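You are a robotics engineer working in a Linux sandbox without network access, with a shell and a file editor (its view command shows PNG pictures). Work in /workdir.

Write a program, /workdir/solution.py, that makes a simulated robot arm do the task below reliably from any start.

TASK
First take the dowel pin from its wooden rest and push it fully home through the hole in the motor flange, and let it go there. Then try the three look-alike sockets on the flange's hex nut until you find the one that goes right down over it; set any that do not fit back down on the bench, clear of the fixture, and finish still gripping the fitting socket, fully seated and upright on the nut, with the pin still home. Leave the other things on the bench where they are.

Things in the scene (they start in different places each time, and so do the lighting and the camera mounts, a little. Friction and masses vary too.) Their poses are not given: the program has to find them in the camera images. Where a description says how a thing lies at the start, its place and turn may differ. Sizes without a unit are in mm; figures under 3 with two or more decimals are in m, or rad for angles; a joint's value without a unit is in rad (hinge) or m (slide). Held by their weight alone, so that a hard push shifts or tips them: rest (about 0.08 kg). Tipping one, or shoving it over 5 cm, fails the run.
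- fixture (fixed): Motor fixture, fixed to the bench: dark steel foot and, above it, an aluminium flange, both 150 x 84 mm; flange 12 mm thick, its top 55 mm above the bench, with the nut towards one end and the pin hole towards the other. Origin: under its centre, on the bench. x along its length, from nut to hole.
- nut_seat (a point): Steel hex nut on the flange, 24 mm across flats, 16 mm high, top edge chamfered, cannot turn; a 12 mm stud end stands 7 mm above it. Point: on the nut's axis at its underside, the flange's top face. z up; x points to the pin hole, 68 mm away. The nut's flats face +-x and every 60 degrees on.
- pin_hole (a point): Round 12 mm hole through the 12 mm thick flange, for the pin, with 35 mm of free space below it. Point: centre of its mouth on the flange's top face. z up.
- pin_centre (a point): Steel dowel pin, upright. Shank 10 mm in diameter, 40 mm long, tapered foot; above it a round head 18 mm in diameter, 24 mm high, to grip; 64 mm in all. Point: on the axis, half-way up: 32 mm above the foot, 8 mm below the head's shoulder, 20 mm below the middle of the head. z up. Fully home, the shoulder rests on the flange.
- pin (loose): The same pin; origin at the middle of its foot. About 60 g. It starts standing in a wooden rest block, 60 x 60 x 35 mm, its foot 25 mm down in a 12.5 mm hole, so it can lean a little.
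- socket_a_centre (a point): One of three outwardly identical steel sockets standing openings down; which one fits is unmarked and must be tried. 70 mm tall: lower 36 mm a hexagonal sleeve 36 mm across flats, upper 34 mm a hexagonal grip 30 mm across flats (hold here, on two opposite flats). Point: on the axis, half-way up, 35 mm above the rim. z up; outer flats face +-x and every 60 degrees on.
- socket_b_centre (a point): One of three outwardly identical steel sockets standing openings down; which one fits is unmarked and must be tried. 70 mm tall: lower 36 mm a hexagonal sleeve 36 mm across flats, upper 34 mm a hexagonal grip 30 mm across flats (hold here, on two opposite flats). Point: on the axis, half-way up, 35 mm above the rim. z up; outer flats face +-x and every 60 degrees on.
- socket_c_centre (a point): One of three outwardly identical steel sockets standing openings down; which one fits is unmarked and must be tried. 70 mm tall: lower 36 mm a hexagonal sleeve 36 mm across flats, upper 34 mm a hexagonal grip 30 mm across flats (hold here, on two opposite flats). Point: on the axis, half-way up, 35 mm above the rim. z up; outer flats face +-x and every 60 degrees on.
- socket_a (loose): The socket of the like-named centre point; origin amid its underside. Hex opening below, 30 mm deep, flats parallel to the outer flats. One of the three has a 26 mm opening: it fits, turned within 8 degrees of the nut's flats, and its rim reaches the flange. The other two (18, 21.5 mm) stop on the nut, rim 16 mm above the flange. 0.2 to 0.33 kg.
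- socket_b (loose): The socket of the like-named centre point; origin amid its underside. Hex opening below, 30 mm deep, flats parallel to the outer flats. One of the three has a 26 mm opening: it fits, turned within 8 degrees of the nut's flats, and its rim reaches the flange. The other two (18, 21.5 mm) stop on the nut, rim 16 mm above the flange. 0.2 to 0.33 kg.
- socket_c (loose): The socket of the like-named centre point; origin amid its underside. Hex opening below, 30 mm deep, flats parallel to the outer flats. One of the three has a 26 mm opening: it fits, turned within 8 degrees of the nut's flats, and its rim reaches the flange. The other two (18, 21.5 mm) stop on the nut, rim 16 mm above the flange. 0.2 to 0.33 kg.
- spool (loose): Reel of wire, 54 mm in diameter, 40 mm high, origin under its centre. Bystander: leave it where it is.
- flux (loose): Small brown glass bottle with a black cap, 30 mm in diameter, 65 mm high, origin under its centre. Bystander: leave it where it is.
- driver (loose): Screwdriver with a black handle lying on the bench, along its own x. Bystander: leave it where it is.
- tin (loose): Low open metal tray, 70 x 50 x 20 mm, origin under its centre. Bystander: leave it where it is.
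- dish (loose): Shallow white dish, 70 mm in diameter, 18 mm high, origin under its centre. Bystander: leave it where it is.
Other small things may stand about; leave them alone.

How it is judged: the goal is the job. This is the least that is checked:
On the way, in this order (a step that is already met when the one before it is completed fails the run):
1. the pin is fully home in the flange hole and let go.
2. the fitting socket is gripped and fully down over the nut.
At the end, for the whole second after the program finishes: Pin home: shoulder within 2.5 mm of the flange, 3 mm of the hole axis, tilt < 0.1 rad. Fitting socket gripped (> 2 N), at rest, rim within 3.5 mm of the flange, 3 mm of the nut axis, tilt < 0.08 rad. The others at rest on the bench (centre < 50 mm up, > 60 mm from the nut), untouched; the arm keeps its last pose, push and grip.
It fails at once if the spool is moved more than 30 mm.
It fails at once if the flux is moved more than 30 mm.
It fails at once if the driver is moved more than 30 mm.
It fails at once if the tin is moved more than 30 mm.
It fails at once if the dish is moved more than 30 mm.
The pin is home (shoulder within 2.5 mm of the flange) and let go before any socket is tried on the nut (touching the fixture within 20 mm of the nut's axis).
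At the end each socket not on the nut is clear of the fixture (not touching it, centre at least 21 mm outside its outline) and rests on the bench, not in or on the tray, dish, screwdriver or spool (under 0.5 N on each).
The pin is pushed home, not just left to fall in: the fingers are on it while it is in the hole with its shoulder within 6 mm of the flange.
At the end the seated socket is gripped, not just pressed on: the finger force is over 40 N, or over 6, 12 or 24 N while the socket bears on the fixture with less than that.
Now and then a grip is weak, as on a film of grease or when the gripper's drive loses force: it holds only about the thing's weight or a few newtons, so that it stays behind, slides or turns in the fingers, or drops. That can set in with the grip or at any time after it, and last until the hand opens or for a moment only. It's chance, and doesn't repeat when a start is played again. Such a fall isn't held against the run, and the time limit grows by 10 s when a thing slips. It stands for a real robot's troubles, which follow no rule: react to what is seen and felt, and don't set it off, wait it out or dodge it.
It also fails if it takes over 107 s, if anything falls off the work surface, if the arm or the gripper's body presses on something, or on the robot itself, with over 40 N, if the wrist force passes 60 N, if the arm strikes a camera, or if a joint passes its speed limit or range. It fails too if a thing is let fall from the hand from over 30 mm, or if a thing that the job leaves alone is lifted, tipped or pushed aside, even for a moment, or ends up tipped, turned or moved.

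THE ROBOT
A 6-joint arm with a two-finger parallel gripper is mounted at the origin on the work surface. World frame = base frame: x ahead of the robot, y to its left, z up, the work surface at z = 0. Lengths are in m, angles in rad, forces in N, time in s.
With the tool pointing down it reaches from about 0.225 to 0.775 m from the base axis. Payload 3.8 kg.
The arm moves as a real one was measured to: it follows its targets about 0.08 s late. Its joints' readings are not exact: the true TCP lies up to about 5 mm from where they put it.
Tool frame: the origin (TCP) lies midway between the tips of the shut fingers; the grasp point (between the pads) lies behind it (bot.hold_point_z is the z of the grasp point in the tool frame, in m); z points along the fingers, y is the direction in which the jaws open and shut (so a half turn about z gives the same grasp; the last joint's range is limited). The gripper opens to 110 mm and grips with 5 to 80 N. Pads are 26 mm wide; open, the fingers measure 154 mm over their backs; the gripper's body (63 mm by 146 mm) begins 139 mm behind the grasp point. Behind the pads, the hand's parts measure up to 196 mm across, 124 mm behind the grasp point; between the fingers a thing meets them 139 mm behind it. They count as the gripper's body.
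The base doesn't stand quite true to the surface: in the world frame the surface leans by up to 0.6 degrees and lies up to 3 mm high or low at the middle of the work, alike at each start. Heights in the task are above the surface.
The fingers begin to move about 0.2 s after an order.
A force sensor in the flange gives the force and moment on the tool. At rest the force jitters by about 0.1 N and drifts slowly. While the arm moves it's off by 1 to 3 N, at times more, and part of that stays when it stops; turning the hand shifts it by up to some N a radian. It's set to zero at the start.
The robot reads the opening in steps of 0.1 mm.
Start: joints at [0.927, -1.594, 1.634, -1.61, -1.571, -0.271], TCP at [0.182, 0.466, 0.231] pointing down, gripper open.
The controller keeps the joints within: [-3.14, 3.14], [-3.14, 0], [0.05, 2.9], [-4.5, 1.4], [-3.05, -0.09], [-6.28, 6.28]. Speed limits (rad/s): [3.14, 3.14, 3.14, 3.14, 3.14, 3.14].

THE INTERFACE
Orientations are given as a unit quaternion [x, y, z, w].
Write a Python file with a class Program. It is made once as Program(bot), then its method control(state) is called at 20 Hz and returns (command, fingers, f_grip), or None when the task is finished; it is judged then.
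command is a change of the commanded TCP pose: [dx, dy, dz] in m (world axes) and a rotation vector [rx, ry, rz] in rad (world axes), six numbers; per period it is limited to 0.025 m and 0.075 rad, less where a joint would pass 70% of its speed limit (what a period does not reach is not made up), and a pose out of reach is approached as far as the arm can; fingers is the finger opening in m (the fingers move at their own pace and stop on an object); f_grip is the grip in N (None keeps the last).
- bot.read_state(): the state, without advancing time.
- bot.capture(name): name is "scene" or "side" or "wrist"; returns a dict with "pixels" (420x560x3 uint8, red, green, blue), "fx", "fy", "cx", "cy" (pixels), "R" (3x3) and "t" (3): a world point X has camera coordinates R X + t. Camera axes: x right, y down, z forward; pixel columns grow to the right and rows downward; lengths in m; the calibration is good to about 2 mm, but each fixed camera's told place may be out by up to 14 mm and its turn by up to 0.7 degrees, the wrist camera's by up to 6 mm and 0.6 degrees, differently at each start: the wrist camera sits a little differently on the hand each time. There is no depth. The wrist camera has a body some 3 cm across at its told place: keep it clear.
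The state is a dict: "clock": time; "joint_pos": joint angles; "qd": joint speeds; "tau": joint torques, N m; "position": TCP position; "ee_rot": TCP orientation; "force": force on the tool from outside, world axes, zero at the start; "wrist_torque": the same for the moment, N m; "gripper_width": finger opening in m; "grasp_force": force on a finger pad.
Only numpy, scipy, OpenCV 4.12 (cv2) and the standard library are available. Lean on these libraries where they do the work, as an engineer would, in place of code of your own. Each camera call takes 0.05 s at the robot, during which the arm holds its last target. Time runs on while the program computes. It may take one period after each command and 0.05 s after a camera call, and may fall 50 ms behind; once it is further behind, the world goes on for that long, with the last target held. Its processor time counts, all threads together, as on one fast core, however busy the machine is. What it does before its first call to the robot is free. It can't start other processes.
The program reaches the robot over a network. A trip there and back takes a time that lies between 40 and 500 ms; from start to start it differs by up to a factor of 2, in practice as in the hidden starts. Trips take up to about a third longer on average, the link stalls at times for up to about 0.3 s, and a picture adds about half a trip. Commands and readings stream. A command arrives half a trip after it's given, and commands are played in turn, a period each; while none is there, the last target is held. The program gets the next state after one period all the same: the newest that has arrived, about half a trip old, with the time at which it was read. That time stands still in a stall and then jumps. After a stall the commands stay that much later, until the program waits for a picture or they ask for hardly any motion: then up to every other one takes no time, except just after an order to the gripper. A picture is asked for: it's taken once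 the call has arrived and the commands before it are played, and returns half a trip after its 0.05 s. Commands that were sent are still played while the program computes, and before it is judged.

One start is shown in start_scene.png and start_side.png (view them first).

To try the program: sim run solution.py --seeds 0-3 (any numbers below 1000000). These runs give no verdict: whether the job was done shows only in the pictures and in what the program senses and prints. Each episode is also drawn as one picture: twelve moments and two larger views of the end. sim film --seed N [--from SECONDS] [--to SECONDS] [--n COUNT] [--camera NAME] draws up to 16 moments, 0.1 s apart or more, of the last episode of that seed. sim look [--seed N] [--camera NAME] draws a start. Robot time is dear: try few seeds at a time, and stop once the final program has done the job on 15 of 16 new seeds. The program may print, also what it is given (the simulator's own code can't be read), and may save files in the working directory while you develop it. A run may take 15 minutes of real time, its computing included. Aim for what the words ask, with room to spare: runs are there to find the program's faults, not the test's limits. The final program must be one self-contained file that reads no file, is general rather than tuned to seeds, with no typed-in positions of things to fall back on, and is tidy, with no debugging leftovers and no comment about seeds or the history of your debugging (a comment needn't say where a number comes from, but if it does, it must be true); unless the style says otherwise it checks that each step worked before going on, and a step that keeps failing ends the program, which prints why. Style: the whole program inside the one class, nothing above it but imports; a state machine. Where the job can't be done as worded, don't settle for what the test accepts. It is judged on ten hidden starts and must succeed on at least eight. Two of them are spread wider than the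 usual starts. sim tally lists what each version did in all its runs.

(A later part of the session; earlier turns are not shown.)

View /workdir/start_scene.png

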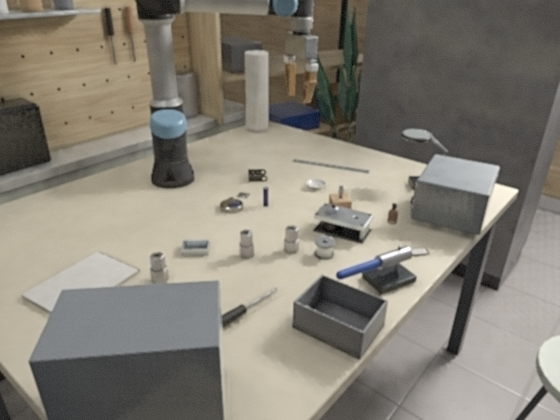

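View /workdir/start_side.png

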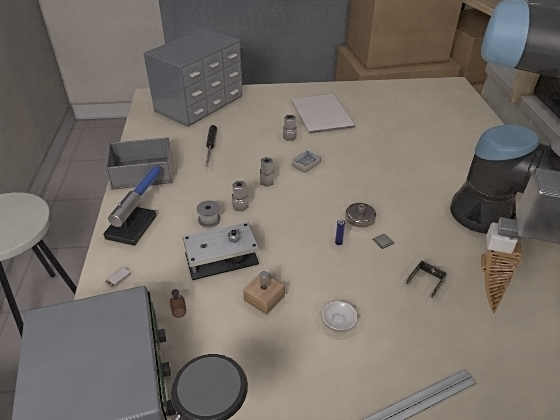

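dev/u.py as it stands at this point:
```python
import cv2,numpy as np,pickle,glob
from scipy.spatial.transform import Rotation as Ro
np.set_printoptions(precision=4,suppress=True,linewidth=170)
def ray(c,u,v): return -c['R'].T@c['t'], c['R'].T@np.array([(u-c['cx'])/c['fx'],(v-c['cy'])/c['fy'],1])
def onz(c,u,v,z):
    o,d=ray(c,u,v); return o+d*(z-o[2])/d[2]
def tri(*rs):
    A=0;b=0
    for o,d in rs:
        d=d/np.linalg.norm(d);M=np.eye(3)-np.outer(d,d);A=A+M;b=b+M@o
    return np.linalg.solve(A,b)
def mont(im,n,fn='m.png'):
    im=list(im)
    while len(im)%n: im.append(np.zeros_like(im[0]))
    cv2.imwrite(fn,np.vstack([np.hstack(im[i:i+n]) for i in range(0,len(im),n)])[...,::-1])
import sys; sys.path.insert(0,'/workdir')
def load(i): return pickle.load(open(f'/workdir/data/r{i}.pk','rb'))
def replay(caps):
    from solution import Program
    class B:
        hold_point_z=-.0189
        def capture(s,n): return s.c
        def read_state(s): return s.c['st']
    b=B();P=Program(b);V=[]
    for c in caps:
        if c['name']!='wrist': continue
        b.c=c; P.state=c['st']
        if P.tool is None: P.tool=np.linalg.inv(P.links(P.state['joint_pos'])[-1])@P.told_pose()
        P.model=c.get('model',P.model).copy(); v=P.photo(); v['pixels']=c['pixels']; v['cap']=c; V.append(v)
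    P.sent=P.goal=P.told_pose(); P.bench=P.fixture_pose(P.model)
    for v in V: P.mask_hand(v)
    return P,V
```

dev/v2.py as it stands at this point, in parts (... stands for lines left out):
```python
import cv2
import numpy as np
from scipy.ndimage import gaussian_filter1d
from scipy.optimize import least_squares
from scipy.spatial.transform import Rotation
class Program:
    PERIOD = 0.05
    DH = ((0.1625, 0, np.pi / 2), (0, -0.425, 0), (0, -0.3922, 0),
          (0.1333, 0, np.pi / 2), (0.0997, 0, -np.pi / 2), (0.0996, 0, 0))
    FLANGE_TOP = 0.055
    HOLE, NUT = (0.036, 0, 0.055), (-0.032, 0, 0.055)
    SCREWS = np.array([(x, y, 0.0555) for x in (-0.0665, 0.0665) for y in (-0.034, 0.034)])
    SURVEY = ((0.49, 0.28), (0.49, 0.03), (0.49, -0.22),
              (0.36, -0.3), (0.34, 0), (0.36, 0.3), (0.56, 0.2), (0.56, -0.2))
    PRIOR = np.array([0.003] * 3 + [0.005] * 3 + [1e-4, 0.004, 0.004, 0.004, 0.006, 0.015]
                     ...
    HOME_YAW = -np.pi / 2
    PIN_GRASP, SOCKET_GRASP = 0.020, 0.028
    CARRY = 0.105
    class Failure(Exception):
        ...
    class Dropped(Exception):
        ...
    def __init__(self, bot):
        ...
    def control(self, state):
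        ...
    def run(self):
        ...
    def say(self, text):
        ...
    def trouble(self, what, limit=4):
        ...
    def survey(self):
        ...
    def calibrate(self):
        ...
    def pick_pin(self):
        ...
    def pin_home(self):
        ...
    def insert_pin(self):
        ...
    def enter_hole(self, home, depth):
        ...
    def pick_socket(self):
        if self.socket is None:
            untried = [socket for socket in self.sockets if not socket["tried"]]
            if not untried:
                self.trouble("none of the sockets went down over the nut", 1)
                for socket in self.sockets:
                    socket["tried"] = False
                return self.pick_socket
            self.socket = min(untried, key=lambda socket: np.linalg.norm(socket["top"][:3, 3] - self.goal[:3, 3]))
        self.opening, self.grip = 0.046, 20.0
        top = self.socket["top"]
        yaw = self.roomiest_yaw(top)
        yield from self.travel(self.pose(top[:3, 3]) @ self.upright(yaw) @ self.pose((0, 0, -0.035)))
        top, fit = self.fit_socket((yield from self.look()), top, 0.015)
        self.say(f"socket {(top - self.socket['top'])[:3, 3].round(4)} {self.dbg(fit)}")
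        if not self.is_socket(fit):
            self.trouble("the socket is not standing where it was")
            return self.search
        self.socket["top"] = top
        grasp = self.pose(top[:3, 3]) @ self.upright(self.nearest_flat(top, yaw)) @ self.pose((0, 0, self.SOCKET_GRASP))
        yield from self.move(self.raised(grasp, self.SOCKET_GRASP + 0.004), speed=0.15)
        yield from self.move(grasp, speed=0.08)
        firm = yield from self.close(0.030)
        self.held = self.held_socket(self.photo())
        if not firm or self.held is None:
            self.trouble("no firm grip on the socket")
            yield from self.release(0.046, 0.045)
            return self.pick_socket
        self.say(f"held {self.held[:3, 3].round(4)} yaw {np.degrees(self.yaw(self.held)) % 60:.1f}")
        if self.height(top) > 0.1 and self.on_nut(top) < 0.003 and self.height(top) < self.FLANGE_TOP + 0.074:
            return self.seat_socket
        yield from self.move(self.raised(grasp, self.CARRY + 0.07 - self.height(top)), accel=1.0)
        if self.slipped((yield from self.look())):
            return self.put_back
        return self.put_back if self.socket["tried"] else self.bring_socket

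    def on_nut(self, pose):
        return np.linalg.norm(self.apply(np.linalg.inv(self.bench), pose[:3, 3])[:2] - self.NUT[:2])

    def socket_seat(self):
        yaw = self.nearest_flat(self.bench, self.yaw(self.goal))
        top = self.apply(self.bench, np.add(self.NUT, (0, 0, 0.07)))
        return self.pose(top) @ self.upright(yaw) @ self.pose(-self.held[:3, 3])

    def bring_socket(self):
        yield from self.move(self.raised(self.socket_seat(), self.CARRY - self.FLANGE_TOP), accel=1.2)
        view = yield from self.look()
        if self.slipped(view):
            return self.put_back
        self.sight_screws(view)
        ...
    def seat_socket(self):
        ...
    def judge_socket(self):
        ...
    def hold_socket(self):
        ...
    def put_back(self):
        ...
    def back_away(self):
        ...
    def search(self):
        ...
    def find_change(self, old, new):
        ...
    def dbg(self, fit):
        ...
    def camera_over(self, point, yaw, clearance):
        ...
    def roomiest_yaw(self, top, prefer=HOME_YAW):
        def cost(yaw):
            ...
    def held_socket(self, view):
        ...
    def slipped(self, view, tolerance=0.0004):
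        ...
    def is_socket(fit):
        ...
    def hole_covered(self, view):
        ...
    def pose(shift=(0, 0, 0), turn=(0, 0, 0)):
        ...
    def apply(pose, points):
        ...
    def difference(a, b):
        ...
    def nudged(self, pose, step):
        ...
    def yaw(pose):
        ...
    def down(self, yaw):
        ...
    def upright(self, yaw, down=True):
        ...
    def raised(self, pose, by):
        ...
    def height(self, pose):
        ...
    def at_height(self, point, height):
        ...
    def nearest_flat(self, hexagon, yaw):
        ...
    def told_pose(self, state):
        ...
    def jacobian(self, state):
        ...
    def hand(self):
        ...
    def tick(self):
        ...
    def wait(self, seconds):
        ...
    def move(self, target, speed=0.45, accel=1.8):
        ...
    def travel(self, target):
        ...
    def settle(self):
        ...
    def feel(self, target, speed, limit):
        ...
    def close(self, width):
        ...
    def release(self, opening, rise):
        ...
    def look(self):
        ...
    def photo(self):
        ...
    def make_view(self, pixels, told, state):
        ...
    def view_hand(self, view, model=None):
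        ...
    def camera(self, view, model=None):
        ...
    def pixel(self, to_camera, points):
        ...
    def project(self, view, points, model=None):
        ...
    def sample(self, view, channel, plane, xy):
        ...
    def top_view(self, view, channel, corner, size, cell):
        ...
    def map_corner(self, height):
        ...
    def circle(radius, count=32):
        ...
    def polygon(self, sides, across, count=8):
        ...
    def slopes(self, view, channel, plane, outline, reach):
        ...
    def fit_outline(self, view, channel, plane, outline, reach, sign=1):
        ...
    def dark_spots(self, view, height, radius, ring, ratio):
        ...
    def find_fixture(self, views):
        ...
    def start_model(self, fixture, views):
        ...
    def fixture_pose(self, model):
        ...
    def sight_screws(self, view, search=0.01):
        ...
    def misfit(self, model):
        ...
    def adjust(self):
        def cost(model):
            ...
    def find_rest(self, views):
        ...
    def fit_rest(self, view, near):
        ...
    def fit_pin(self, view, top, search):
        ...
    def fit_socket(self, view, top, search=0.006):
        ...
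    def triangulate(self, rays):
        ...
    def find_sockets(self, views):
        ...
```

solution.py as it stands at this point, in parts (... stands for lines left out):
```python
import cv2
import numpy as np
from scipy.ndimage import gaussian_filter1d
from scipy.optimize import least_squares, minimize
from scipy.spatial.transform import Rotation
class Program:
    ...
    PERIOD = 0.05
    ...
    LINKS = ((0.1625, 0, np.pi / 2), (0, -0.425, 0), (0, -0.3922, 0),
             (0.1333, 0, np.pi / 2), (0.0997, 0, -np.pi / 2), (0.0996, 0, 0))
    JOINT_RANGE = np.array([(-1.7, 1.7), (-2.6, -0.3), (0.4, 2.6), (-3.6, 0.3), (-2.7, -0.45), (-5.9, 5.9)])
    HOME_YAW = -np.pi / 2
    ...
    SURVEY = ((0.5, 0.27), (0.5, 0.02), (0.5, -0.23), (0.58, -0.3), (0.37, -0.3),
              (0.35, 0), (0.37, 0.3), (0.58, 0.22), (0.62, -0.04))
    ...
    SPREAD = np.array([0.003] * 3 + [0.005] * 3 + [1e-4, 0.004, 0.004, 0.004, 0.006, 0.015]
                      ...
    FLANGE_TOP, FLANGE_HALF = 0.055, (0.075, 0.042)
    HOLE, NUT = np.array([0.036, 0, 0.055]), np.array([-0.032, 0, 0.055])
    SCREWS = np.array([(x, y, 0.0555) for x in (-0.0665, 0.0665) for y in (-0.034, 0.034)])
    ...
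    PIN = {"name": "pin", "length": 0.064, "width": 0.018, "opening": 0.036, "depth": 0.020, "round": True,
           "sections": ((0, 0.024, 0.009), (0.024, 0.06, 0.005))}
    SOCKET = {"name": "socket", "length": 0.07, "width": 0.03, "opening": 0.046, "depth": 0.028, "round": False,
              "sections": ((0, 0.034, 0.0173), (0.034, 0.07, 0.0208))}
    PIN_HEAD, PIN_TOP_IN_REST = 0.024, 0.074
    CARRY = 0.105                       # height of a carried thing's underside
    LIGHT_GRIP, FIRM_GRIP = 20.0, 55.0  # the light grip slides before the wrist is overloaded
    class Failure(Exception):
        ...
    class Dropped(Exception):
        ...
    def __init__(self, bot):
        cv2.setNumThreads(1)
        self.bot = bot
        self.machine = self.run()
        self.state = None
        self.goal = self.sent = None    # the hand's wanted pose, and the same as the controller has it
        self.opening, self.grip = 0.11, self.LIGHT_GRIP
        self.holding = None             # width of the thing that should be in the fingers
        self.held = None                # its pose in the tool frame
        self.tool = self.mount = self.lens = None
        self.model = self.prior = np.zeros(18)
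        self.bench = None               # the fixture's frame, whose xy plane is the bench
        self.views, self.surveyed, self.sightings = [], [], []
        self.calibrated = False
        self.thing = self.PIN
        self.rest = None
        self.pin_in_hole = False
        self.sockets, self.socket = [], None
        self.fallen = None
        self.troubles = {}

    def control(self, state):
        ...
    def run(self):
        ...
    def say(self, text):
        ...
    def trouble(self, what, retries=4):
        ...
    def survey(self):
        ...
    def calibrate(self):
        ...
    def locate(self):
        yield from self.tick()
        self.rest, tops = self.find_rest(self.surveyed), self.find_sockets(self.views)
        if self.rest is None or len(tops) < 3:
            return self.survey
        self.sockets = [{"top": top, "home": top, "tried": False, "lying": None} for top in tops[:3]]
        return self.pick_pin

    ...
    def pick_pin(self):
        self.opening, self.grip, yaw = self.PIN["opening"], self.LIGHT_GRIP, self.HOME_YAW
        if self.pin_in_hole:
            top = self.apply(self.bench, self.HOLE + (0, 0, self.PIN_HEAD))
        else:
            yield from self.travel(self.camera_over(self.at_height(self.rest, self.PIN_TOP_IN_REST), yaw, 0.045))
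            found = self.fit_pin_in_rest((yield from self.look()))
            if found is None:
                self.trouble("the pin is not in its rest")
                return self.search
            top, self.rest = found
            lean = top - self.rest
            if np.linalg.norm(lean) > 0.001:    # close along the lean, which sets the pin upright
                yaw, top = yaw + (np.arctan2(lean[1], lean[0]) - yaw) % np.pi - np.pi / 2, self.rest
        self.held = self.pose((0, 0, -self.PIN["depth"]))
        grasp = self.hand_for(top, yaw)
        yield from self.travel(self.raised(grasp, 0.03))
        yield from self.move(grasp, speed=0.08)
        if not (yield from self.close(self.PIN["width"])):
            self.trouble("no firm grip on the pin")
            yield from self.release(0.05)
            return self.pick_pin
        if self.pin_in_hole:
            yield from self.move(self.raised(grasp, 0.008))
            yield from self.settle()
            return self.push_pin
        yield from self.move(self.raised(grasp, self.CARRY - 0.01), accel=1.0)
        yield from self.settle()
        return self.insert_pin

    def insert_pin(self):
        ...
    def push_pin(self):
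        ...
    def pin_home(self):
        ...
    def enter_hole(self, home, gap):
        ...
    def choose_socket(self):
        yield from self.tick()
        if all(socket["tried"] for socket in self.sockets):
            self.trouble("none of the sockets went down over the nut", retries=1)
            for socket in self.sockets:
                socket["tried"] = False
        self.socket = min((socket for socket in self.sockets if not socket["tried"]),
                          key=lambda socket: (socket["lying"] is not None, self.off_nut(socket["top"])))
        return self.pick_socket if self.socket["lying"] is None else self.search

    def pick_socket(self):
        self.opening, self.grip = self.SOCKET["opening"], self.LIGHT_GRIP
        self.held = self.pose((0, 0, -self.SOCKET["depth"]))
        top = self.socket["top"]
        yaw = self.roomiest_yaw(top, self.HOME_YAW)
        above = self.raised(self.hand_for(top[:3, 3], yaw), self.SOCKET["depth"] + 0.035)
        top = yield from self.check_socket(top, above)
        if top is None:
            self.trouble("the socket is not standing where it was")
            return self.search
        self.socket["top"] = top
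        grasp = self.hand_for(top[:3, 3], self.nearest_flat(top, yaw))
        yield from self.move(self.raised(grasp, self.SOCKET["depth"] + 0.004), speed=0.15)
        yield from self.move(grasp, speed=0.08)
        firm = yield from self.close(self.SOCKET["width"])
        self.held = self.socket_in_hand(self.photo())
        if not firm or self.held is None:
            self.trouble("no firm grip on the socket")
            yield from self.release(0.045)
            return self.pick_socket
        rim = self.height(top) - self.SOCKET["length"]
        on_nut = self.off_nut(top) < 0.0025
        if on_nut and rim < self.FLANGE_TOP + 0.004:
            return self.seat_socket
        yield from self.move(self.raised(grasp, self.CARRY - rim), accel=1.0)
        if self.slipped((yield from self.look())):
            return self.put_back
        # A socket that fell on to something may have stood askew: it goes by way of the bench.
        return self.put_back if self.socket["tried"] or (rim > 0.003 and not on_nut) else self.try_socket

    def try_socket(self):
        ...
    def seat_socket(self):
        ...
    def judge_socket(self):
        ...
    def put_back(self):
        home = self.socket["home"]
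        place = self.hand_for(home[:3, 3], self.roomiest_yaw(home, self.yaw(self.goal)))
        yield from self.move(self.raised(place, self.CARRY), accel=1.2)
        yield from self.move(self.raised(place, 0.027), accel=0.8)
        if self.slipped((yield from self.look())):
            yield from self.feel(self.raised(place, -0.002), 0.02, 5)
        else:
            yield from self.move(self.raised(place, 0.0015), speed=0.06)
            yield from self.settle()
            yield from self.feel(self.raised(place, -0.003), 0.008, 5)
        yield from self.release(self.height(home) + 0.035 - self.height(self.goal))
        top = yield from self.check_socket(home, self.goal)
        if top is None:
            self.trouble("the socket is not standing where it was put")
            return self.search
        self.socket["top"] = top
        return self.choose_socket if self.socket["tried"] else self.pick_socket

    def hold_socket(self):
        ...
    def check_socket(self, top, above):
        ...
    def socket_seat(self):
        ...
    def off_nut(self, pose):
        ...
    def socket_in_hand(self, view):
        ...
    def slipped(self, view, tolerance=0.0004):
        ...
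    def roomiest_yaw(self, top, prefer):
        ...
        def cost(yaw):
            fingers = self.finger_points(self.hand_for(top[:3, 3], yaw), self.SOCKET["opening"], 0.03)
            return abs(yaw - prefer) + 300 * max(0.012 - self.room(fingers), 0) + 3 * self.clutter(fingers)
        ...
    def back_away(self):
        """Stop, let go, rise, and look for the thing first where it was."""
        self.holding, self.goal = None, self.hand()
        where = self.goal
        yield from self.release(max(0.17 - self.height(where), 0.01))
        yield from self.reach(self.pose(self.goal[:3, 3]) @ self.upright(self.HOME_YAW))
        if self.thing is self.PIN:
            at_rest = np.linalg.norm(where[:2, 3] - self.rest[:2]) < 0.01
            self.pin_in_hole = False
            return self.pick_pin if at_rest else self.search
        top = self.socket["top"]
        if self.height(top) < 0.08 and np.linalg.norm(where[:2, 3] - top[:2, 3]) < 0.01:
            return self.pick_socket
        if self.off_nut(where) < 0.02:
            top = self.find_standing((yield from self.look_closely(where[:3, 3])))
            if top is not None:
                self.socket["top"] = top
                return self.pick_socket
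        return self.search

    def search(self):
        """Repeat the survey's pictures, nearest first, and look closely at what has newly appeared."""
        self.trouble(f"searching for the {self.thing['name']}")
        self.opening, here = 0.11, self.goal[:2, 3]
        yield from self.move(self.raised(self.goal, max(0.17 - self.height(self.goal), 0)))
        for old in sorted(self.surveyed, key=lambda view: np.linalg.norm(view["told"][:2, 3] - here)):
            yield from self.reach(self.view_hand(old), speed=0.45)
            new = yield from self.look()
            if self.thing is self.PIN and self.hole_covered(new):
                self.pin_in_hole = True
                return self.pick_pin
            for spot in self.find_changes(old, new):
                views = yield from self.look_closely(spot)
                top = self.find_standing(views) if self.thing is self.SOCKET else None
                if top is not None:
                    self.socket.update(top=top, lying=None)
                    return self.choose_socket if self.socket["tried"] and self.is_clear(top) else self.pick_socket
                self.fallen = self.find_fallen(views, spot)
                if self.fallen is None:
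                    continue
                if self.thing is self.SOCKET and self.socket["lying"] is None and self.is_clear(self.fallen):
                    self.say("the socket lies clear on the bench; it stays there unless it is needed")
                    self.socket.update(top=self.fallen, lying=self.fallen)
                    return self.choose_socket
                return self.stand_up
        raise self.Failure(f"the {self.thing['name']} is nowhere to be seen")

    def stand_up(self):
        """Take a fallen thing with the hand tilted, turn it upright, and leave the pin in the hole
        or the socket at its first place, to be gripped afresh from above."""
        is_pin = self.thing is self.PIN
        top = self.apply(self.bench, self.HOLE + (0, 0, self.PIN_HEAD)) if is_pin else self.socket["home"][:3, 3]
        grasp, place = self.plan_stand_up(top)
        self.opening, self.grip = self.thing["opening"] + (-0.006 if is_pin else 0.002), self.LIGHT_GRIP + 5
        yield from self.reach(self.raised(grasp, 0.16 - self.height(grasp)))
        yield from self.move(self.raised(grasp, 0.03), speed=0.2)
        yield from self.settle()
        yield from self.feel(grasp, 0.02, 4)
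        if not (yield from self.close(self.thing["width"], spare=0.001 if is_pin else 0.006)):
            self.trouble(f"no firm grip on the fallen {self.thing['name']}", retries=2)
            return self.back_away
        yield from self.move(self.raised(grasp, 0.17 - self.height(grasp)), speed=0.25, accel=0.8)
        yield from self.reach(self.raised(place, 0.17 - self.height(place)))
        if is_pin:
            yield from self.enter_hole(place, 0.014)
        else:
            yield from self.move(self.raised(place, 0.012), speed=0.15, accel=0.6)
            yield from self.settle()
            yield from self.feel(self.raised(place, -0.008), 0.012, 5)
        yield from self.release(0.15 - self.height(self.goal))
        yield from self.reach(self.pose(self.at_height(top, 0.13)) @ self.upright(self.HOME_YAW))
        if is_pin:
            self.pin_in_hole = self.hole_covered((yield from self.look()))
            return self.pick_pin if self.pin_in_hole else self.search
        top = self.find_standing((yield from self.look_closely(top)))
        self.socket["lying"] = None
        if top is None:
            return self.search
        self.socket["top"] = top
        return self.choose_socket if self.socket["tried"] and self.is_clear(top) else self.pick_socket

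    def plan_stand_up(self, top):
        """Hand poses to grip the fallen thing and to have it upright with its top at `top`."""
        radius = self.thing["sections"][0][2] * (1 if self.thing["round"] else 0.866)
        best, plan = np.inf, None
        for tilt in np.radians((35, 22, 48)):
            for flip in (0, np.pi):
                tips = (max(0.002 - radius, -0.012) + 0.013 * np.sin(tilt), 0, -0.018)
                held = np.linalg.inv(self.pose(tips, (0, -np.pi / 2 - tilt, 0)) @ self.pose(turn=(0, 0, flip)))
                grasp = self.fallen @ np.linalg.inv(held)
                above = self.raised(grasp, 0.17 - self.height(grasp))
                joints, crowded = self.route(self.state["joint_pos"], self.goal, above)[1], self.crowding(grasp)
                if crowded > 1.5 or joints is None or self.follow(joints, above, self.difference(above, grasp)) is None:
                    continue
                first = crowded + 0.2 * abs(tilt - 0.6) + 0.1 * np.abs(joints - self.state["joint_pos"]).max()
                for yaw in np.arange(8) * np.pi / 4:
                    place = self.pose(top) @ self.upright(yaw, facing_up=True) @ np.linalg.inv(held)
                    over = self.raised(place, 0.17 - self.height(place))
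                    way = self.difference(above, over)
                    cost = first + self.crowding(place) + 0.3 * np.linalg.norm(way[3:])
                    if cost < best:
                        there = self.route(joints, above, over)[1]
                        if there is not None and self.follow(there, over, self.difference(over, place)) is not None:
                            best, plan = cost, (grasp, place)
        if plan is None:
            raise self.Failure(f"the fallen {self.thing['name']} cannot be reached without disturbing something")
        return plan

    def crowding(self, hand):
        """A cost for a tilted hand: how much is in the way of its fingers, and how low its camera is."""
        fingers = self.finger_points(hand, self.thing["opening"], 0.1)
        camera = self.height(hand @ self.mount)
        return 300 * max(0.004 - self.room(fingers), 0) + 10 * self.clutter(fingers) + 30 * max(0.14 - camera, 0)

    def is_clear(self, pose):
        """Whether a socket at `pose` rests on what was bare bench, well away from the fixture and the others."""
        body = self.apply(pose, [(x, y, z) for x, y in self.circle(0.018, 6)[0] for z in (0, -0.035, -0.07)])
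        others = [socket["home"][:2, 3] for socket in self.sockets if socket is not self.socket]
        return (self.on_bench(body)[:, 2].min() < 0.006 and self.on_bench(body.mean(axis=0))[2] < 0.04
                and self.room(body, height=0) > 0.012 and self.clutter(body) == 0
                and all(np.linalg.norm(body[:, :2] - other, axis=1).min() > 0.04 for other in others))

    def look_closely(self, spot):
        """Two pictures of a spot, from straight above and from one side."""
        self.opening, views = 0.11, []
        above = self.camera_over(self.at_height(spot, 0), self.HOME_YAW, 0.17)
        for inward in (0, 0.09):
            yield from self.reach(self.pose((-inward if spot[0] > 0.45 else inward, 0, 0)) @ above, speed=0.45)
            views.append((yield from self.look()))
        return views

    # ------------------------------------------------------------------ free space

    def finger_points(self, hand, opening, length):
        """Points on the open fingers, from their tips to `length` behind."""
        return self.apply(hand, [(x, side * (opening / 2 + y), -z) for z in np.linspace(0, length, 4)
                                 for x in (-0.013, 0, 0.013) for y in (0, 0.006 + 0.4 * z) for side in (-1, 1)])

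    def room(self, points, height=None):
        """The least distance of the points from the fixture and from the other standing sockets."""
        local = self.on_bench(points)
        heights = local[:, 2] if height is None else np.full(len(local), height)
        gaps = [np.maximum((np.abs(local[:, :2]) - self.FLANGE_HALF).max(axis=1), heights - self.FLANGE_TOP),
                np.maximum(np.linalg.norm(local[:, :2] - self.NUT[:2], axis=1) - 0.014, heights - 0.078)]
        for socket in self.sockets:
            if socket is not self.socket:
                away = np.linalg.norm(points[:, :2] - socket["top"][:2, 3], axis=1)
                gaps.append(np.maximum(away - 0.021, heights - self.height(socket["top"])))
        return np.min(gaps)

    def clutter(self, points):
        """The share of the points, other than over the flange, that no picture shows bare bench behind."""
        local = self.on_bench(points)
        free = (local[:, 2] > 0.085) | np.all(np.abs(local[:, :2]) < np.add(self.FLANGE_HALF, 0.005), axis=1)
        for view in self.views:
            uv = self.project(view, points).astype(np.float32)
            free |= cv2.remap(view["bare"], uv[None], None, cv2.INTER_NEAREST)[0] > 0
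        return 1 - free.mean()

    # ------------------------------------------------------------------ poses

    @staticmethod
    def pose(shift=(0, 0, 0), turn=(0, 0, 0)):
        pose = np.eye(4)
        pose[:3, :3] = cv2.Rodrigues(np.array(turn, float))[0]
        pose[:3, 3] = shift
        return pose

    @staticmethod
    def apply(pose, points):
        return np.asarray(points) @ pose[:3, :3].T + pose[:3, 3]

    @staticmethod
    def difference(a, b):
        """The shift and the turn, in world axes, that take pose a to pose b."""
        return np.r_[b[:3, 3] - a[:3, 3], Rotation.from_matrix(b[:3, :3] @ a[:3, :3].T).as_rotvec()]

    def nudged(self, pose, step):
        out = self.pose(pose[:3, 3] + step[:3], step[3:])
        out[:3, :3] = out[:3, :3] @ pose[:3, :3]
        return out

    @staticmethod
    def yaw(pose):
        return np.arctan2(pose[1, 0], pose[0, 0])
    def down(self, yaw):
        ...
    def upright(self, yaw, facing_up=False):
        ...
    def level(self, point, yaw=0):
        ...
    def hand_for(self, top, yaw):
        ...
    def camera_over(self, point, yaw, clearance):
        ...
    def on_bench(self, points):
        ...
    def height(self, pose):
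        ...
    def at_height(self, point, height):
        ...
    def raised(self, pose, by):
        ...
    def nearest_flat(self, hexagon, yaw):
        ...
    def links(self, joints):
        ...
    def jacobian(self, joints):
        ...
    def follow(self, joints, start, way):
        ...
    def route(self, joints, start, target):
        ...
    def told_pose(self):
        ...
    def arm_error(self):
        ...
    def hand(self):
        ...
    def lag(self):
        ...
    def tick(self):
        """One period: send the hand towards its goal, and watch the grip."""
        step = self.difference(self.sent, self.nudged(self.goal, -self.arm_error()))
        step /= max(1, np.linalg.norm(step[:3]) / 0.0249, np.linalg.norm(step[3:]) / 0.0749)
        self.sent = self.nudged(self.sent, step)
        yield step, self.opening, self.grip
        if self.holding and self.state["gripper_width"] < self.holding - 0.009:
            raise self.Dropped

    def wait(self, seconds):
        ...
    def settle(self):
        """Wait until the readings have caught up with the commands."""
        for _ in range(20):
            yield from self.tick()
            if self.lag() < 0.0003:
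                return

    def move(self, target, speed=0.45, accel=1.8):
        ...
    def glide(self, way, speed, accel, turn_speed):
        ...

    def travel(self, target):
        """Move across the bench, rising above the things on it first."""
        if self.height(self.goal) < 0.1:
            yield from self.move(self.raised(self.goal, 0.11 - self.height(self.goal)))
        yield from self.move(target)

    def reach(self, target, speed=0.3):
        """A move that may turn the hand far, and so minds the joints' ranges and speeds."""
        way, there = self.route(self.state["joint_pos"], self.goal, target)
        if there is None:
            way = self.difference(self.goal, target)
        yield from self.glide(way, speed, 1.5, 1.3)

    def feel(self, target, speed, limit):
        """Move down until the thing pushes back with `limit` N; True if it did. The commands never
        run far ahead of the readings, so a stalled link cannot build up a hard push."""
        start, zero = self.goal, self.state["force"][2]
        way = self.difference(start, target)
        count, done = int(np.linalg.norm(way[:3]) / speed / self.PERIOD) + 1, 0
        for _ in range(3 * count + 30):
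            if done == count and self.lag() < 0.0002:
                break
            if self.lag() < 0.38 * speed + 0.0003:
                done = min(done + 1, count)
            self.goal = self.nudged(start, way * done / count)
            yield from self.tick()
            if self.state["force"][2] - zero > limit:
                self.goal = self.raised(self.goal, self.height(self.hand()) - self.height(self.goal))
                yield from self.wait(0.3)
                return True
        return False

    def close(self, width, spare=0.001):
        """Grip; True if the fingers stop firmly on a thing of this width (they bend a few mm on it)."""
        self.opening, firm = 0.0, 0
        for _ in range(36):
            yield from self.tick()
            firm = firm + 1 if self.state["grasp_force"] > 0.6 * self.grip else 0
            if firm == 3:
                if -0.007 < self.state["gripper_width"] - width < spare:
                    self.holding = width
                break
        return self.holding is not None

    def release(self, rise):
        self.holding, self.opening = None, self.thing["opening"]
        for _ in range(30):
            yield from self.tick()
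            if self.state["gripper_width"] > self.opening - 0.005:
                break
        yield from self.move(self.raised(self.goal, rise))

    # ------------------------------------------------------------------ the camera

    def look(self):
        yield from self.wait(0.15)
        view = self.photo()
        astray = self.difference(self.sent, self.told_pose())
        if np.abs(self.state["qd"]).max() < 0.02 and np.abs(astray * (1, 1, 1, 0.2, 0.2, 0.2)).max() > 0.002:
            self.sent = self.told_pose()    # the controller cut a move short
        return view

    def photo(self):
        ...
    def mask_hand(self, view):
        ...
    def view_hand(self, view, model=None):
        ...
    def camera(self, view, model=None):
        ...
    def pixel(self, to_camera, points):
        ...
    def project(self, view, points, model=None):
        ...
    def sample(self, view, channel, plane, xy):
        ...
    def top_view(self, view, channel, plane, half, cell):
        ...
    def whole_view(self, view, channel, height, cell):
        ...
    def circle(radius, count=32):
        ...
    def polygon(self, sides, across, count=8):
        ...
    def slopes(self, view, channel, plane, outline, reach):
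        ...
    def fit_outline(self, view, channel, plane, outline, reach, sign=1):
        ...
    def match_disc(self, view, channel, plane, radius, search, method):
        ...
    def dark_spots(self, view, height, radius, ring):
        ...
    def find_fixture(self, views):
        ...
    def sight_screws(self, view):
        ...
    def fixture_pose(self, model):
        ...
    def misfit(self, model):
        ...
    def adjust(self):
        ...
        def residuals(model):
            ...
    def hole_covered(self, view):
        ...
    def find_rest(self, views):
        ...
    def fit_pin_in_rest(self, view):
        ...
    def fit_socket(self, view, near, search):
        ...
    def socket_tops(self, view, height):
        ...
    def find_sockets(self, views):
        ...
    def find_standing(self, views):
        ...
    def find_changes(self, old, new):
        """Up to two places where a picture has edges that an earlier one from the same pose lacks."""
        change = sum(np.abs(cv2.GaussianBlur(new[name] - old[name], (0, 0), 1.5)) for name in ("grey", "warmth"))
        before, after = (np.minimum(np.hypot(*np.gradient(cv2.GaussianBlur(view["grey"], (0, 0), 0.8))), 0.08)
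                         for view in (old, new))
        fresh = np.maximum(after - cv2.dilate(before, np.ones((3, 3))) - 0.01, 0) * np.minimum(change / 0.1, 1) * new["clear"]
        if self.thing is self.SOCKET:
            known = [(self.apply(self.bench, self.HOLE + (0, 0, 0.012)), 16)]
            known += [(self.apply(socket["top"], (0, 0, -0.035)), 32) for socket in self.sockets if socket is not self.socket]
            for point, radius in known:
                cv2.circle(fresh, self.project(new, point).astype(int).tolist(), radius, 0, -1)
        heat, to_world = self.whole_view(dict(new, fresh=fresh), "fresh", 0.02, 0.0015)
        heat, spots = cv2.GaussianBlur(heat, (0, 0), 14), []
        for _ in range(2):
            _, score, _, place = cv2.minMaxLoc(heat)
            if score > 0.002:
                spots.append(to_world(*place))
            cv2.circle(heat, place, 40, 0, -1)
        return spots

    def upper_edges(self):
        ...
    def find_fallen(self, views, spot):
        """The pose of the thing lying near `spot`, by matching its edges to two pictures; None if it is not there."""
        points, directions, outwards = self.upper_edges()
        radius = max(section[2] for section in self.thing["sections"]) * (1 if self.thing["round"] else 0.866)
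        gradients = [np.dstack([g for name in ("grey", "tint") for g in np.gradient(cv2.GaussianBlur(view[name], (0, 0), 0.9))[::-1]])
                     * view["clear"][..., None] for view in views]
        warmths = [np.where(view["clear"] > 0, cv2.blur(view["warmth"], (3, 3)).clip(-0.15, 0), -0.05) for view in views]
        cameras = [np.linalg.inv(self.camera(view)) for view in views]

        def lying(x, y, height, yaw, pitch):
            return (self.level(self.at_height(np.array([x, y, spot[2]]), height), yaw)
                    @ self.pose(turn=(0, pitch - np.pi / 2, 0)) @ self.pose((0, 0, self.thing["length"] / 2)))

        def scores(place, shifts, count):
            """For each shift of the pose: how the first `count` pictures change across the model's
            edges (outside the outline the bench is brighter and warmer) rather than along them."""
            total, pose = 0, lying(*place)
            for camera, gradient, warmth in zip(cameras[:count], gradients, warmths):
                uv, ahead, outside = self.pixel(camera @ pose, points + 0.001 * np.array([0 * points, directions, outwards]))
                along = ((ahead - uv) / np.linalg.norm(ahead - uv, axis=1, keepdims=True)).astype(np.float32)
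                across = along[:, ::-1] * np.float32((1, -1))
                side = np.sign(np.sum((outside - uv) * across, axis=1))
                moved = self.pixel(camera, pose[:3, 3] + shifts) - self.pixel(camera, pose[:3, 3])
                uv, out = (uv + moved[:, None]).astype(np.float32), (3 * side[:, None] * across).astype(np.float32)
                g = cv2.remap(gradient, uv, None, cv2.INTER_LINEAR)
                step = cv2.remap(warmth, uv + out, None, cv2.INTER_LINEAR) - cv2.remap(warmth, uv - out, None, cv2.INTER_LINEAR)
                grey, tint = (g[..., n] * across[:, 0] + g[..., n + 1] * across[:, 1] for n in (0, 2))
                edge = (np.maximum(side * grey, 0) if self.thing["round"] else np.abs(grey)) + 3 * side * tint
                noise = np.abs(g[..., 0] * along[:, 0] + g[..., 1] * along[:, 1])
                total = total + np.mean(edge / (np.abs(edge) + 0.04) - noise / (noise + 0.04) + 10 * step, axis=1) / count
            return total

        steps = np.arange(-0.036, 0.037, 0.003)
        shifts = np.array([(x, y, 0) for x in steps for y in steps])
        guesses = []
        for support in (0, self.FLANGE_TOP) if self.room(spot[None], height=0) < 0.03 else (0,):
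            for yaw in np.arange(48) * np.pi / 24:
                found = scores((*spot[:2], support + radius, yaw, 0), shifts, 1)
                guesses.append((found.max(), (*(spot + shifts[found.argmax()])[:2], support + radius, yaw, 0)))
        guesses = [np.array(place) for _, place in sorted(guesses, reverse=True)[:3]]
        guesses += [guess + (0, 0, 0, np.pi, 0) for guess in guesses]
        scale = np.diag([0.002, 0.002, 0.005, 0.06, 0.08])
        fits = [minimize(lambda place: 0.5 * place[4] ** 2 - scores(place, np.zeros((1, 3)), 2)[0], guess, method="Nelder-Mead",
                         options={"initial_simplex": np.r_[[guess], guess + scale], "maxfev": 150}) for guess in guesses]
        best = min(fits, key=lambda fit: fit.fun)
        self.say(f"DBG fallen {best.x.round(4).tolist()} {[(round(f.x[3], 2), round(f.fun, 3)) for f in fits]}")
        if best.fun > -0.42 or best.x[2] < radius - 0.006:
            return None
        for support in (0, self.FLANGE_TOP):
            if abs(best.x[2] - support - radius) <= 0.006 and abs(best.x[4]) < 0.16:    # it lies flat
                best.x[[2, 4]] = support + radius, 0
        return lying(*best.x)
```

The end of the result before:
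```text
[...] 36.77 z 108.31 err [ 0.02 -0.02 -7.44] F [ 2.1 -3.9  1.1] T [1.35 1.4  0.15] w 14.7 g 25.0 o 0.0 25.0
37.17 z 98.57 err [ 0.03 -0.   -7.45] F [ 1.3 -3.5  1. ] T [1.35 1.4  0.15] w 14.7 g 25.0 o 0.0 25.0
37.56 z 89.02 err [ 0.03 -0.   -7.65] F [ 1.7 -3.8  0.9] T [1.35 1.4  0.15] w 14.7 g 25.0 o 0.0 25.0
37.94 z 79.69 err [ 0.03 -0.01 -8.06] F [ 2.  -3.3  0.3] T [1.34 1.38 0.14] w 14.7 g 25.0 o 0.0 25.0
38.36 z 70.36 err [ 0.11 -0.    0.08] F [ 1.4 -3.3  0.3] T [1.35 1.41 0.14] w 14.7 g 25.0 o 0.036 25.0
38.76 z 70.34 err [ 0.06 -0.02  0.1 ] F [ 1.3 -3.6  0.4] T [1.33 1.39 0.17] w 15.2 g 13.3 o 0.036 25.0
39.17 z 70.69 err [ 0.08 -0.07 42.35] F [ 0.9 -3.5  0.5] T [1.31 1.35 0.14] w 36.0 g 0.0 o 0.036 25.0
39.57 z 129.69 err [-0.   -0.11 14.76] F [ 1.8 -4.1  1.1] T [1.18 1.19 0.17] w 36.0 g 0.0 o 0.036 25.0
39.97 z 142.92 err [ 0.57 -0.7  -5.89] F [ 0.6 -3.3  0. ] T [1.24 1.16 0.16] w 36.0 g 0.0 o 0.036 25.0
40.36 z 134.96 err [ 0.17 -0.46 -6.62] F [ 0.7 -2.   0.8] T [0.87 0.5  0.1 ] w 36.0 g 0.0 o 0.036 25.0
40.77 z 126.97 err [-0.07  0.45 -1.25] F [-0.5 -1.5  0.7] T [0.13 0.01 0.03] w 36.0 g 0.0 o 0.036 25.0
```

```bash
cd /workdir; python3 - <<'E'
s=open('solution.py').read()
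def rep(a,b,n=1):
    global s
    assert s.count(a)>=1,a
    s=s.replace(a,b)
def between(a,b,new):
    global s
    i=s.index(a);j=s.index(b,i);s=s[:i]+new+s[j:]
between("    def search(self):","    def is_clear(self",'''    def search(self):
        """Repeat the survey's pictures, nearest first, and look closely at what has newly appeared."""
        self.trouble(f"searching for the {self.thing['name']}")
        self.opening, here = 0.11, self.goal[:2, 3]
        yield from self.move(self.raised(self.goal, max(0.17 - self.height(self.goal), 0)))
        for old in sorted(self.surveyed, key=lambda view: np.linalg.norm(view["told"][:2, 3] - here)):
            yield from self.reach(self.view_hand(old))
            new = yield from self.look()
            if self.thing is self.PIN and self.hole_covered(new):
                self.pin_in_hole = True
                return self.pick_pin
            for spot in self.find_changes(old, new):
                step = yield from self.examine(spot)
                if step:
                    return step
        raise self.Failure(f"the {self.thing['name']} is nowhere to be seen")

    def examine(self, spot):
        """Look for the lost thing from straight above a spot and from one side. Returns the state
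        that deals with it as it stands or lies, or None if it is not there."""
        self.opening, views = 0.11, []
        above = self.camera_over(self.at_height(spot, 0), self.HOME_YAW, 0.17)
        for aside in (0, -0.09 if spot[0] > 0.45 else 0.09):
            yield from self.reach(self.pose((aside, 0, 0)) @ above)
            views.append((yield from self.look()))
        top = self.find_standing(views) if self.thing is self.SOCKET else None
        if top is not None:
            self.socket.update(top=top, lying=False)
            return self.pick_socket
        self.fallen = self.find_fallen(views, spot)
        if self.fallen is None:
            return None
        if self.thing is self.SOCKET and not self.socket["lying"] and self.is_clear(self.fallen):
            self.say("the socket lies clear on the bench; it stays there unless it is needed")
            self.socket.update(top=self.fallen, lying=True)
            return self.choose_socket
        return self.stand_up

    def stand_up(self):
        """Take a fallen thing with the hand tilted, turn it upright, and leave the pin in the hole
        or the socket at its first place, to be gripped afresh from above."""
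        is_pin = self.thing is self.PIN
        top = self.apply(self.bench, self.HOLE + (0, 0, self.PIN_HEAD)) if is_pin else self.socket["home"][:3, 3]
        plan = self.plan_stand_up(top)
        if plan is None:
            return self.move_clear
        grasp, place = plan
        if not (yield from self.take_fallen(grasp, 2 * self.thing["sections"][0][2])):
            return self.back_away
        yield from self.reach(self.raised(place, 0.17 - self.height(place)))
        if not is_pin:
            yield from self.set_down(place, 0.16)
            return (yield from self.examine(top)) or self.search
        yield from self.enter_hole(place, 0.014)
        yield from self.release(0.13 - self.height(self.goal))
        yield from self.reach(self.pose(self.at_height(top, 0.13)) @ self.upright(self.HOME_YAW))
        self.pin_in_hole = self.hole_covered((yield from self.look()))
        return self.pick_pin if self.pin_in_hole else self.search

    def move_clear(self):
        """Shift a fallen thing that cannot be stood up where it lies to an open part of the bench."""
        self.trouble(f"there is no room to stand the {self.thing['name']} up", retries=1)
        grasp, width = self.plan_flat_grip()
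        spot = self.open_spot(grasp[:3, 3])
        if not (yield from self.take_fallen(grasp, width)):
            return self.back_away
        place = self.pose(self.at_height(spot, self.height(self.fallen) - self.lying_height())
                          - self.at_height(grasp[:3, 3], self.height(self.fallen) - self.lying_height())) @ grasp
        place = self.raised(place, self.lying_height() - self.height(self.fallen))
        yield from self.move(self.raised(place, 0.17 - self.height(place)), accel=1.0)
        yield from self.set_down(place, 0.17)
        return (yield from self.examine(spot)) or self.search

    def take_fallen(self, grasp, width):
        """Grip a fallen thing and lift it; False if the grip fails."""
        self.opening, self.grip = width + 0.012, self.LIGHT_GRIP + 5
        yield from self.reach(self.raised(grasp, 0.17 - self.height(grasp)))
        yield from self.move(self.raised(grasp, 1.8 * self.lying_height() + 0.002), speed=0.3)
        yield from self.settle()
        yield from self.feel(grasp, 0.016, 4)
        if not (yield from self.close(width, 0.009)):
            self.trouble(f"no firm grip on the fallen {self.thing['name']}", retries=2)
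            return False
        yield from self.move(self.raised(grasp, 0.17 - self.height(grasp)), accel=1.0)
        return True

    def set_down(self, place, rise_to):
        """Put down a thing whose place in the fingers is known only roughly."""
        yield from self.move(self.raised(place, 0.008), speed=0.25, accel=0.8)
        yield from self.settle()
        yield from self.feel(self.raised(place, -0.008), 0.012, 5)
        yield from self.release(rise_to - self.height(self.goal))

    def lying_height(self):
        """The height of the thing's axis when it lies on its side."""
        return max(radius for _, _, radius in self.thing["sections"]) * (1 if self.thing["round"] else 0.866)

    def plan_stand_up(self, top):
        """Hand poses to grip the fallen thing by its top part and to have it upright with its top
        at `top`; None if there is no room or reach for that."""
        best, plan, now = np.inf, None, self.state["joint_pos"]
        opening = 2 * self.thing["sections"][0][2] + 0.012
        for tilt in np.radians((35, 22, 48)):
            for flip in (0, np.pi):
                tips = (max(0.002 - self.lying_height(), -0.012) + 0.013 * np.sin(tilt), 0, -0.018)
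                in_thing = self.pose(tips, (0, -np.pi / 2 - tilt, 0)) @ self.pose(turn=(0, 0, flip))
                grasp = self.fallen @ in_thing
                crowded, joints = self.crowding(grasp, opening), self.approach(now, self.goal, grasp)
                if crowded > 1.2 or joints is None:
                    continue
                above = self.raised(grasp, 0.17 - self.height(grasp))
                for yaw in np.arange(8) * np.pi / 4:
                    place = self.level(top, yaw) @ in_thing
                    cost = (2 * crowded + self.crowding(place, opening) + 0.2 * abs(tilt - 0.6)
                            + 0.3 * np.linalg.norm(self.difference(grasp, place)[3:]) + 0.1 * np.abs(joints - now).max())
                    if cost < best and self.approach(joints, above, place) is not None:
                        best, plan = cost, (grasp, place)
        return plan

    def plan_flat_grip(self):
        """The least hemmed-in grip on the fallen thing from straight above: end to end, or across its lower part."""
        start, end, radius = self.thing["sections"][1]
        length, low = self.thing["length"], max(0.003 - self.lying_height(), -0.008)
        grips = [((low, aside, -length / 2), np.pi / 2, length) for aside in (0, -0.006, 0.006)]
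        grips += [((low, 0, -(start + end) / 2), 0, 2 * radius)]
        options = []
        for tips, turn, width in grips:
            for flip in (0, np.pi):
                grasp = self.fallen @ self.pose(tips, (0, -np.pi / 2, 0)) @ self.pose(turn=(0, 0, turn + flip))
                crowded = self.crowding(grasp, width + 0.012)
                if crowded < 1.5 and self.approach(self.state["joint_pos"], self.goal, grasp) is not None:
                    turning = np.linalg.norm(self.difference(self.goal, grasp)[3:])
                    options.append((crowded + 20 * abs(tips[1]) + 0.05 * turning, grasp, width))
        if not options:
            raise self.Failure(f"the fallen {self.thing['name']} cannot be reached without disturbing something")
        return min(options, key=lambda option: option[0])[1:]

    def approach(self, joints, start, hand):
        """The joint angles above a hand pose, if the arm can get there from `start` and then down to it."""
        above = self.raised(hand, 0.17 - self.height(hand))
        joints = self.route(joints, start, above)[1]
        return None if joints is None or self.follow(joints, above, self.difference(above, hand)) is None else joints

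    def crowding(self, hand, opening):
        """A cost for a hand pose: how much is in the way of the fingers, and how low the camera is."""
        fingers = self.finger_points(hand, opening, 0.1)
        return (300 * max(0.003 - self.room(fingers), 0) + 10 * self.cluttered(fingers).mean()
                + 30 * max(0.14 - self.height(hand @ self.mount), 0))

    def open_spot(self, near):
        """A place in the middle of the reach with bare bench all round it, not far from `near`."""
        spots = np.array([self.at_height(np.array([x, y, 0]), 0.01)
                          for x in np.arange(0.42, 0.63, 0.02) for y in np.arange(-0.36, 0.37, 0.02)])
        ring = np.concatenate([self.circle(radius, 16)[0] for radius in (0.01, 0.03, 0.05, 0.07)])
        around = spots[:, None] + np.c_[ring, np.zeros(len(ring))]
        clutter = self.cluttered(around.reshape(-1, 3)).reshape(len(spots), -1).mean(axis=1)
        tight = [self.room(points) < 0.01 for points in around]
        return spots[np.argmin(10 * clutter + 10 * np.array(tight) + np.linalg.norm(spots - near, axis=1))]

''')
between("        place = self.pose(self.at_height(spot, self.height(self.fallen)","        yield from self.move(self.raised(place, 0.17 - self.height(place)), accel=1.0)",
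'''        place = grasp.copy()
        place[:3, 3] = self.at_height(spot, self.height(grasp) - self.height(self.middle(self.fallen)) + self.lying_height())
''')
rep("    def lying_height(self):","""    def middle(self, top):
        return top @ self.pose((0, 0, -self.thing["length"] / 2))

    def lying_height(self):""")
between("    def look_closely(self","    # ------------------------------------------------------------------ free space","")
between("    def clutter(self","    # ------------------------------------------------------------------ poses",'''    def cluttered(self, points):
        """For each point not over the flange: whether no picture shows bare bench behind it."""
        local = self.on_bench(points)
        free = (local[:, 2] > 0.085) | np.all(np.abs(local[:, :2]) < np.add(self.FLANGE_HALF, 0.005), axis=1)
        for view in self.views:
            uv = self.project(view, points).astype(np.float32)
            free |= cv2.remap(view["bare"], uv[None], None, cv2.INTER_NEAREST)[0] > 0
        return ~free

''')
rep("self.clutter(body) == 0","not self.cluttered(body).any()")
rep("3 * self.clutter(fingers)","3 * self.cluttered(fingers).mean()")
rep("""        if self.off_nut(where) < 0.02:
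            top = self.find_standing((yield from self.look_closely(where[:3, 3])))
            if top is not None:
                self.socket["top"] = top
                return self.pick_socket
        return self.search
""","""        if self.off_nut(where) < 0.02:
            return (yield from self.examine(where[:3, 3])) or self.search
        return self.search
""")
rep('"lying": None}','"lying": False}')
rep("""(socket["lying"] is not None, self""","""(socket["lying"], self""")
rep("""        return self.pick_socket if self.socket["lying"] is None else self.search
""","""        if self.socket["lying"]:
            yield from self.move(self.raised(self.goal, 0.17 - self.height(self.goal)))
            return (yield from self.examine(self.middle(self.socket["top"])[:3, 3])) or self.search
        return self.pick_socket
""")
rep("""        self.socket["top"] = top
        grasp = self.hand_for(top""","""        self.socket["top"] = top
        if self.socket["tried"] and (np.linalg.norm((top - self.socket["home"])[:3, 3]) < 0.005 or self.is_clear(top)):
            return self.choose_socket
        grasp = self.hand_for(top""")
rep("""        yield from self.move(grasp, speed=0.08)
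        if not (yield from self.close(self.PIN["width"])):""","""        yield from self.feel(grasp, 0.022, 5) if self.pin_in_hole else self.move(grasp, speed=0.08)
        if not (yield from self.close(self.PIN["width"])):""")
rep("yield from self.travel(self.raised(grasp, 0.03))\n","yield from self.travel(self.raised(grasp, 0.026))\n        if self.pin_in_hole:\n            yield from self.settle()\n")
rep("""        if self.pin_in_hole:
            yield from self.settle()
        yield from self.feel(grasp, 0.022, 5) if self.pin_in_hole else self.move(grasp, speed=0.08)
""","""        if self.pin_in_hole:
            yield from self.settle()
            yield from self.feel(grasp, 0.02, 5)
        else:
            yield from self.move(grasp, speed=0.08)
""")
between("    def close(self","    # ------------------------------------------------------------------ the camera",'''    def close(self, width, doubt=0.0):
        """Grip; True if the fingers stop firmly on a thing of this width (they bend a few mm on it)."""
        self.opening, firm = 0.0, 0
        for _ in range(36):
            yield from self.tick()
            firm = firm + 1 if self.state["grasp_force"] > 0.6 * self.grip else 0
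            if firm == 3:
                if max(width - 0.007 - doubt, 0.003) < self.state["gripper_width"] < width + 0.001 + doubt / 3:
                    self.holding = self.state["gripper_width"]
                break
        return self.holding is not None

    def release(self, rise):
        """Open the fingers clear of what they hold, then rise."""
        self.holding, self.opening = None, max(self.thing["opening"], self.state["gripper_width"] + 0.014)
        self.opening = min(self.opening, 0.11)
        for _ in range(30):
            yield from self.tick()
            if self.state["gripper_width"] > self.opening - 0.004:
                break
        yield from self.move(self.raised(self.goal, rise))

''')
rep("""        self.holding, self.opening = None, max(self.thing["opening"], self.state["gripper_width"] + 0.014)
        self.opening = min(self.opening, 0.11)
""","""        self.holding = None
        self.opening = float(np.clip(self.state["gripper_width"] + 0.014, self.thing["opening"], 0.11))
""")
rep("""self.state["gripper_width"] < self.holding - 0.009""","""self.state["gripper_width"] < max(self.holding - 0.008, 0.002)""")
rep("self.holding = None             # width of the thing that should be in the fingers","self.holding = None             # the fingers' opening on the thing that they should be holding")
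rep("if self.lag() < 0.0003:","if self.lag() < 0.0008:")
rep("""            if done == count and self.lag() < 0.0002:
                break
            if self.lag() < 0.38 * speed + 0.0003:""","""            if done == count and self.lag() < 0.0005 + 0.02 * speed:
                break
            if self.lag() < 0.36 * speed + 0.0005:""")
rep("def reach(self, target, speed=0.3):","def reach(self, target):")
rep("self.glide(way, speed, 1.5, 1.3)","self.glide(way, 0.4, 1.5, 1.3)")
rep("""        radius = max(section[2] for section in self.thing["sections"]) * (1 if self.thing["round"] else 0.866)
        gradients""","""        radius = self.lying_height()
        gradients""")
rep("""        astray = self.difference(self.sent, self.told_pose())
        if np.abs(self.state["qd"]).max() < 0.02 and np.abs(astray * (1, 1, 1, 0.2, 0.2, 0.2)).max() > 0.002:
            self.sent = self.told_pose()    # the controller cut a move short
""","""        astray = self.difference(self.sent, view["told"])
        if np.linalg.norm(astray[:3]) > 0.003 or np.linalg.norm(astray[3:]) > 0.015:
            self.sent = view["told"]    # the controller cut a move short
""")
rep("""        if self.thing is self.SOCKET:
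            known = [(self.apply(self.bench, self.HOLE + (0, 0, 0.012)), 16)]
            known += [(self.apply(socket["top"], (0, 0, -0.035)), 32) for socket in self.sockets if socket is not self.socket]
            for point, radius in known:
                cv2.circle(fresh, self.project(new, point).astype(int).tolist(), radius, 0, -1)
""","""        known = [(self.at_height(self.rest, 0.035), 9)]
        if self.thing is self.SOCKET:
            known += [(self.apply(self.bench, self.HOLE + (0, 0, 0.012)), 16)]
            known += [(self.middle(socket["top"])[:3, 3], 32) for socket in self.sockets if socket is not self.socket]
        for point, radius in known:
            cv2.circle(fresh, self.project(new, point).astype(int).tolist(), radius, 0, -1)
""")
rep("            if score > 0.002:","            self.say(f'DBG change {score:.4f} {to_world(*place).round(3)}')\n            if score > 0.003:")
rep("cv2.circle(heat, place, 40, 0, -1)","cv2.circle(heat, place, 50, 0, -1)")
open('solution.py','w').write(s)
w=open('dev/wrap.txt').read()
w=w.replace("g,p=super().plan_stand_up(top); s.say(f'   . plan z {g[:3,2].round(2)} {p[:3,2].round(2)} crowd {s.crowding(g):.2f} {s.crowding(p):.2f}'); return g,p","r=super().plan_stand_up(top)\n        if r: s.say(f'   . plan z {r[0][:3,2].round(2)} {r[1][:3,2].round(2)}')\n        return r").replace("s._last=='stand_up'","s._last in('stand_up','move_clear')")
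open('dev/wrap.txt','w').write(w)
E
sed -i "s/bring_socket/try_socket/" dev/drop_s.txt
cd dev; cat > t6.py <<'E'
from u import *
import os
for f in sorted(glob.glob('../data/r*.pk'),key=os.path.getmtime):
    caps,log,said=pickle.load(open(f,'rb'))
    if len(caps)<8 or not any(c['step']=='pick_pin' for c in caps): continue
    P,V=replay(caps);o=[]
    for v in V[1:]:
        rings, plane = np.array([P.circle(r)[0] for r in (0.003, 0.022)]), P.bench @ P.pose(P.HOLE)
        core, around = P.sample(v, "grey", plane, rings)
        if P.sample(v, "clear", plane, rings[:1]).min() > 0.99: o.append(f"{v['cap']['step'][:4]}:{np.percentile(core,20)/np.median(around):.2f}")
    ck=np.array([l['clock'] for l in log]);a=[]
    for v in V[1:]:
        i=np.searchsorted(ck,v['cap']['st']['clock'])-1
        d=P.difference(log[i]['sent'],v['told']);a.append((np.linalg.norm(d[:3])*1e3,np.linalg.norm(d[3:])*1e3))
    print(f[8:],' '.join(o[:13]),np.max(a,0))
E
python3 t6.py
```

```text
r2223021.pk surv:0.23 surv:-0.00 surv:0.02 cali:0.10 cali:0.10 cali:0.19 inse:0.04 inse:0.82 pick:0.82 pick:0.84 pick:0.81 [2.1004 6.0416]
r2226816.pk surv:0.05 surv:0.01 surv:0.16 cali:0.07 cali:0.14 cali:0.08 inse:0.08 inse:0.89 pick:0.63 pick:0.64 brin:0.88 judg:0.80 put_:0.68 [2.1496 6.4341]
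r11247011.pk surv:0.29 surv:0.18 cali:0.35 cali:0.38 cali:0.39 pick:0.40 sear:0.36 sear:0.34 sear:0.25 [2.0313 6.1442]
r3048561.pk surv:0.06 surv:0.01 surv:0.11 cali:0.08 cali:0.19 cali:0.09 inse:0.81 pick:0.68 pick:0.60 sear:0.80 sear:0.79 sear:0.85 sear:0.80 [2.0998 6.1362]
r12295636.pk surv:0.21 surv:0.09 surv:0.22 cali:0.21 cali:0.25 cali:0.30 inse:0.23 inse:0.81 pick:0.73 pick:0.70 sear:0.78 sear:0.82 sear:0.78 [2.1088 6.1565]
r9782205.pk surv:0.05 surv:0.02 surv:0.19 cali:0.05 cali:0.16 cali:0.10 sear:0.02 sear:-0.01 sear:0.28 sear:0.18 [2.2073 6.1947]
r10210824.pk surv:0.06 surv:0.03 surv:0.26 cali:0.09 cali:0.06 cali:0.14 pick:0.31 sear:0.07 sear:0.09 sear:0.07 sear:0.12 sear:0.08 [2.0607 7.0219]
r10818869.pk surv:0.30 surv:0.32 surv:0.30 cali:0.38 cali:0.42 cali:0.37 inse:0.39 push:1.01 push:1.01 try_:1.01 try_:0.99 judg:1.00 hold:1.01 [2.0358 5.9986]
r2577897.pk surv:0.21 surv:0.04 surv:0.18 cali:0.24 cali:0.26 cali:0.32 inse:0.24 push:0.80 try_:0.81 judg:0.78 try_:0.79 judg:0.79 try_:0.80 [2.1627 6.0183]
r14564925.pk surv:0.01 surv:-0.01 surv:0.04 cali:0.07 cali:0.08 cali:0.08 inse:0.04 push:0.89 try_:0.91 judg:0.87 try_:0.89 try_:0.87 judg:0.89 [2.2126 5.9984]
r12145560.pk surv:0.02 surv:0.00 surv:0.24 cali:0.08 cali:0.16 cali:0.07 sear:0.03 sear:0.07 sear:0.14 [2.0415 6.0081]
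r6741423.pk surv:0.04 surv:0.01 surv:0.22 cali:0.13 cali:0.14 cali:0.17 sear:-0.00 sear:0.07 sear:0.04 stan:0.81 push:0.83 try_:0.85 try_:0.83 [2.0476 6.0191]
```

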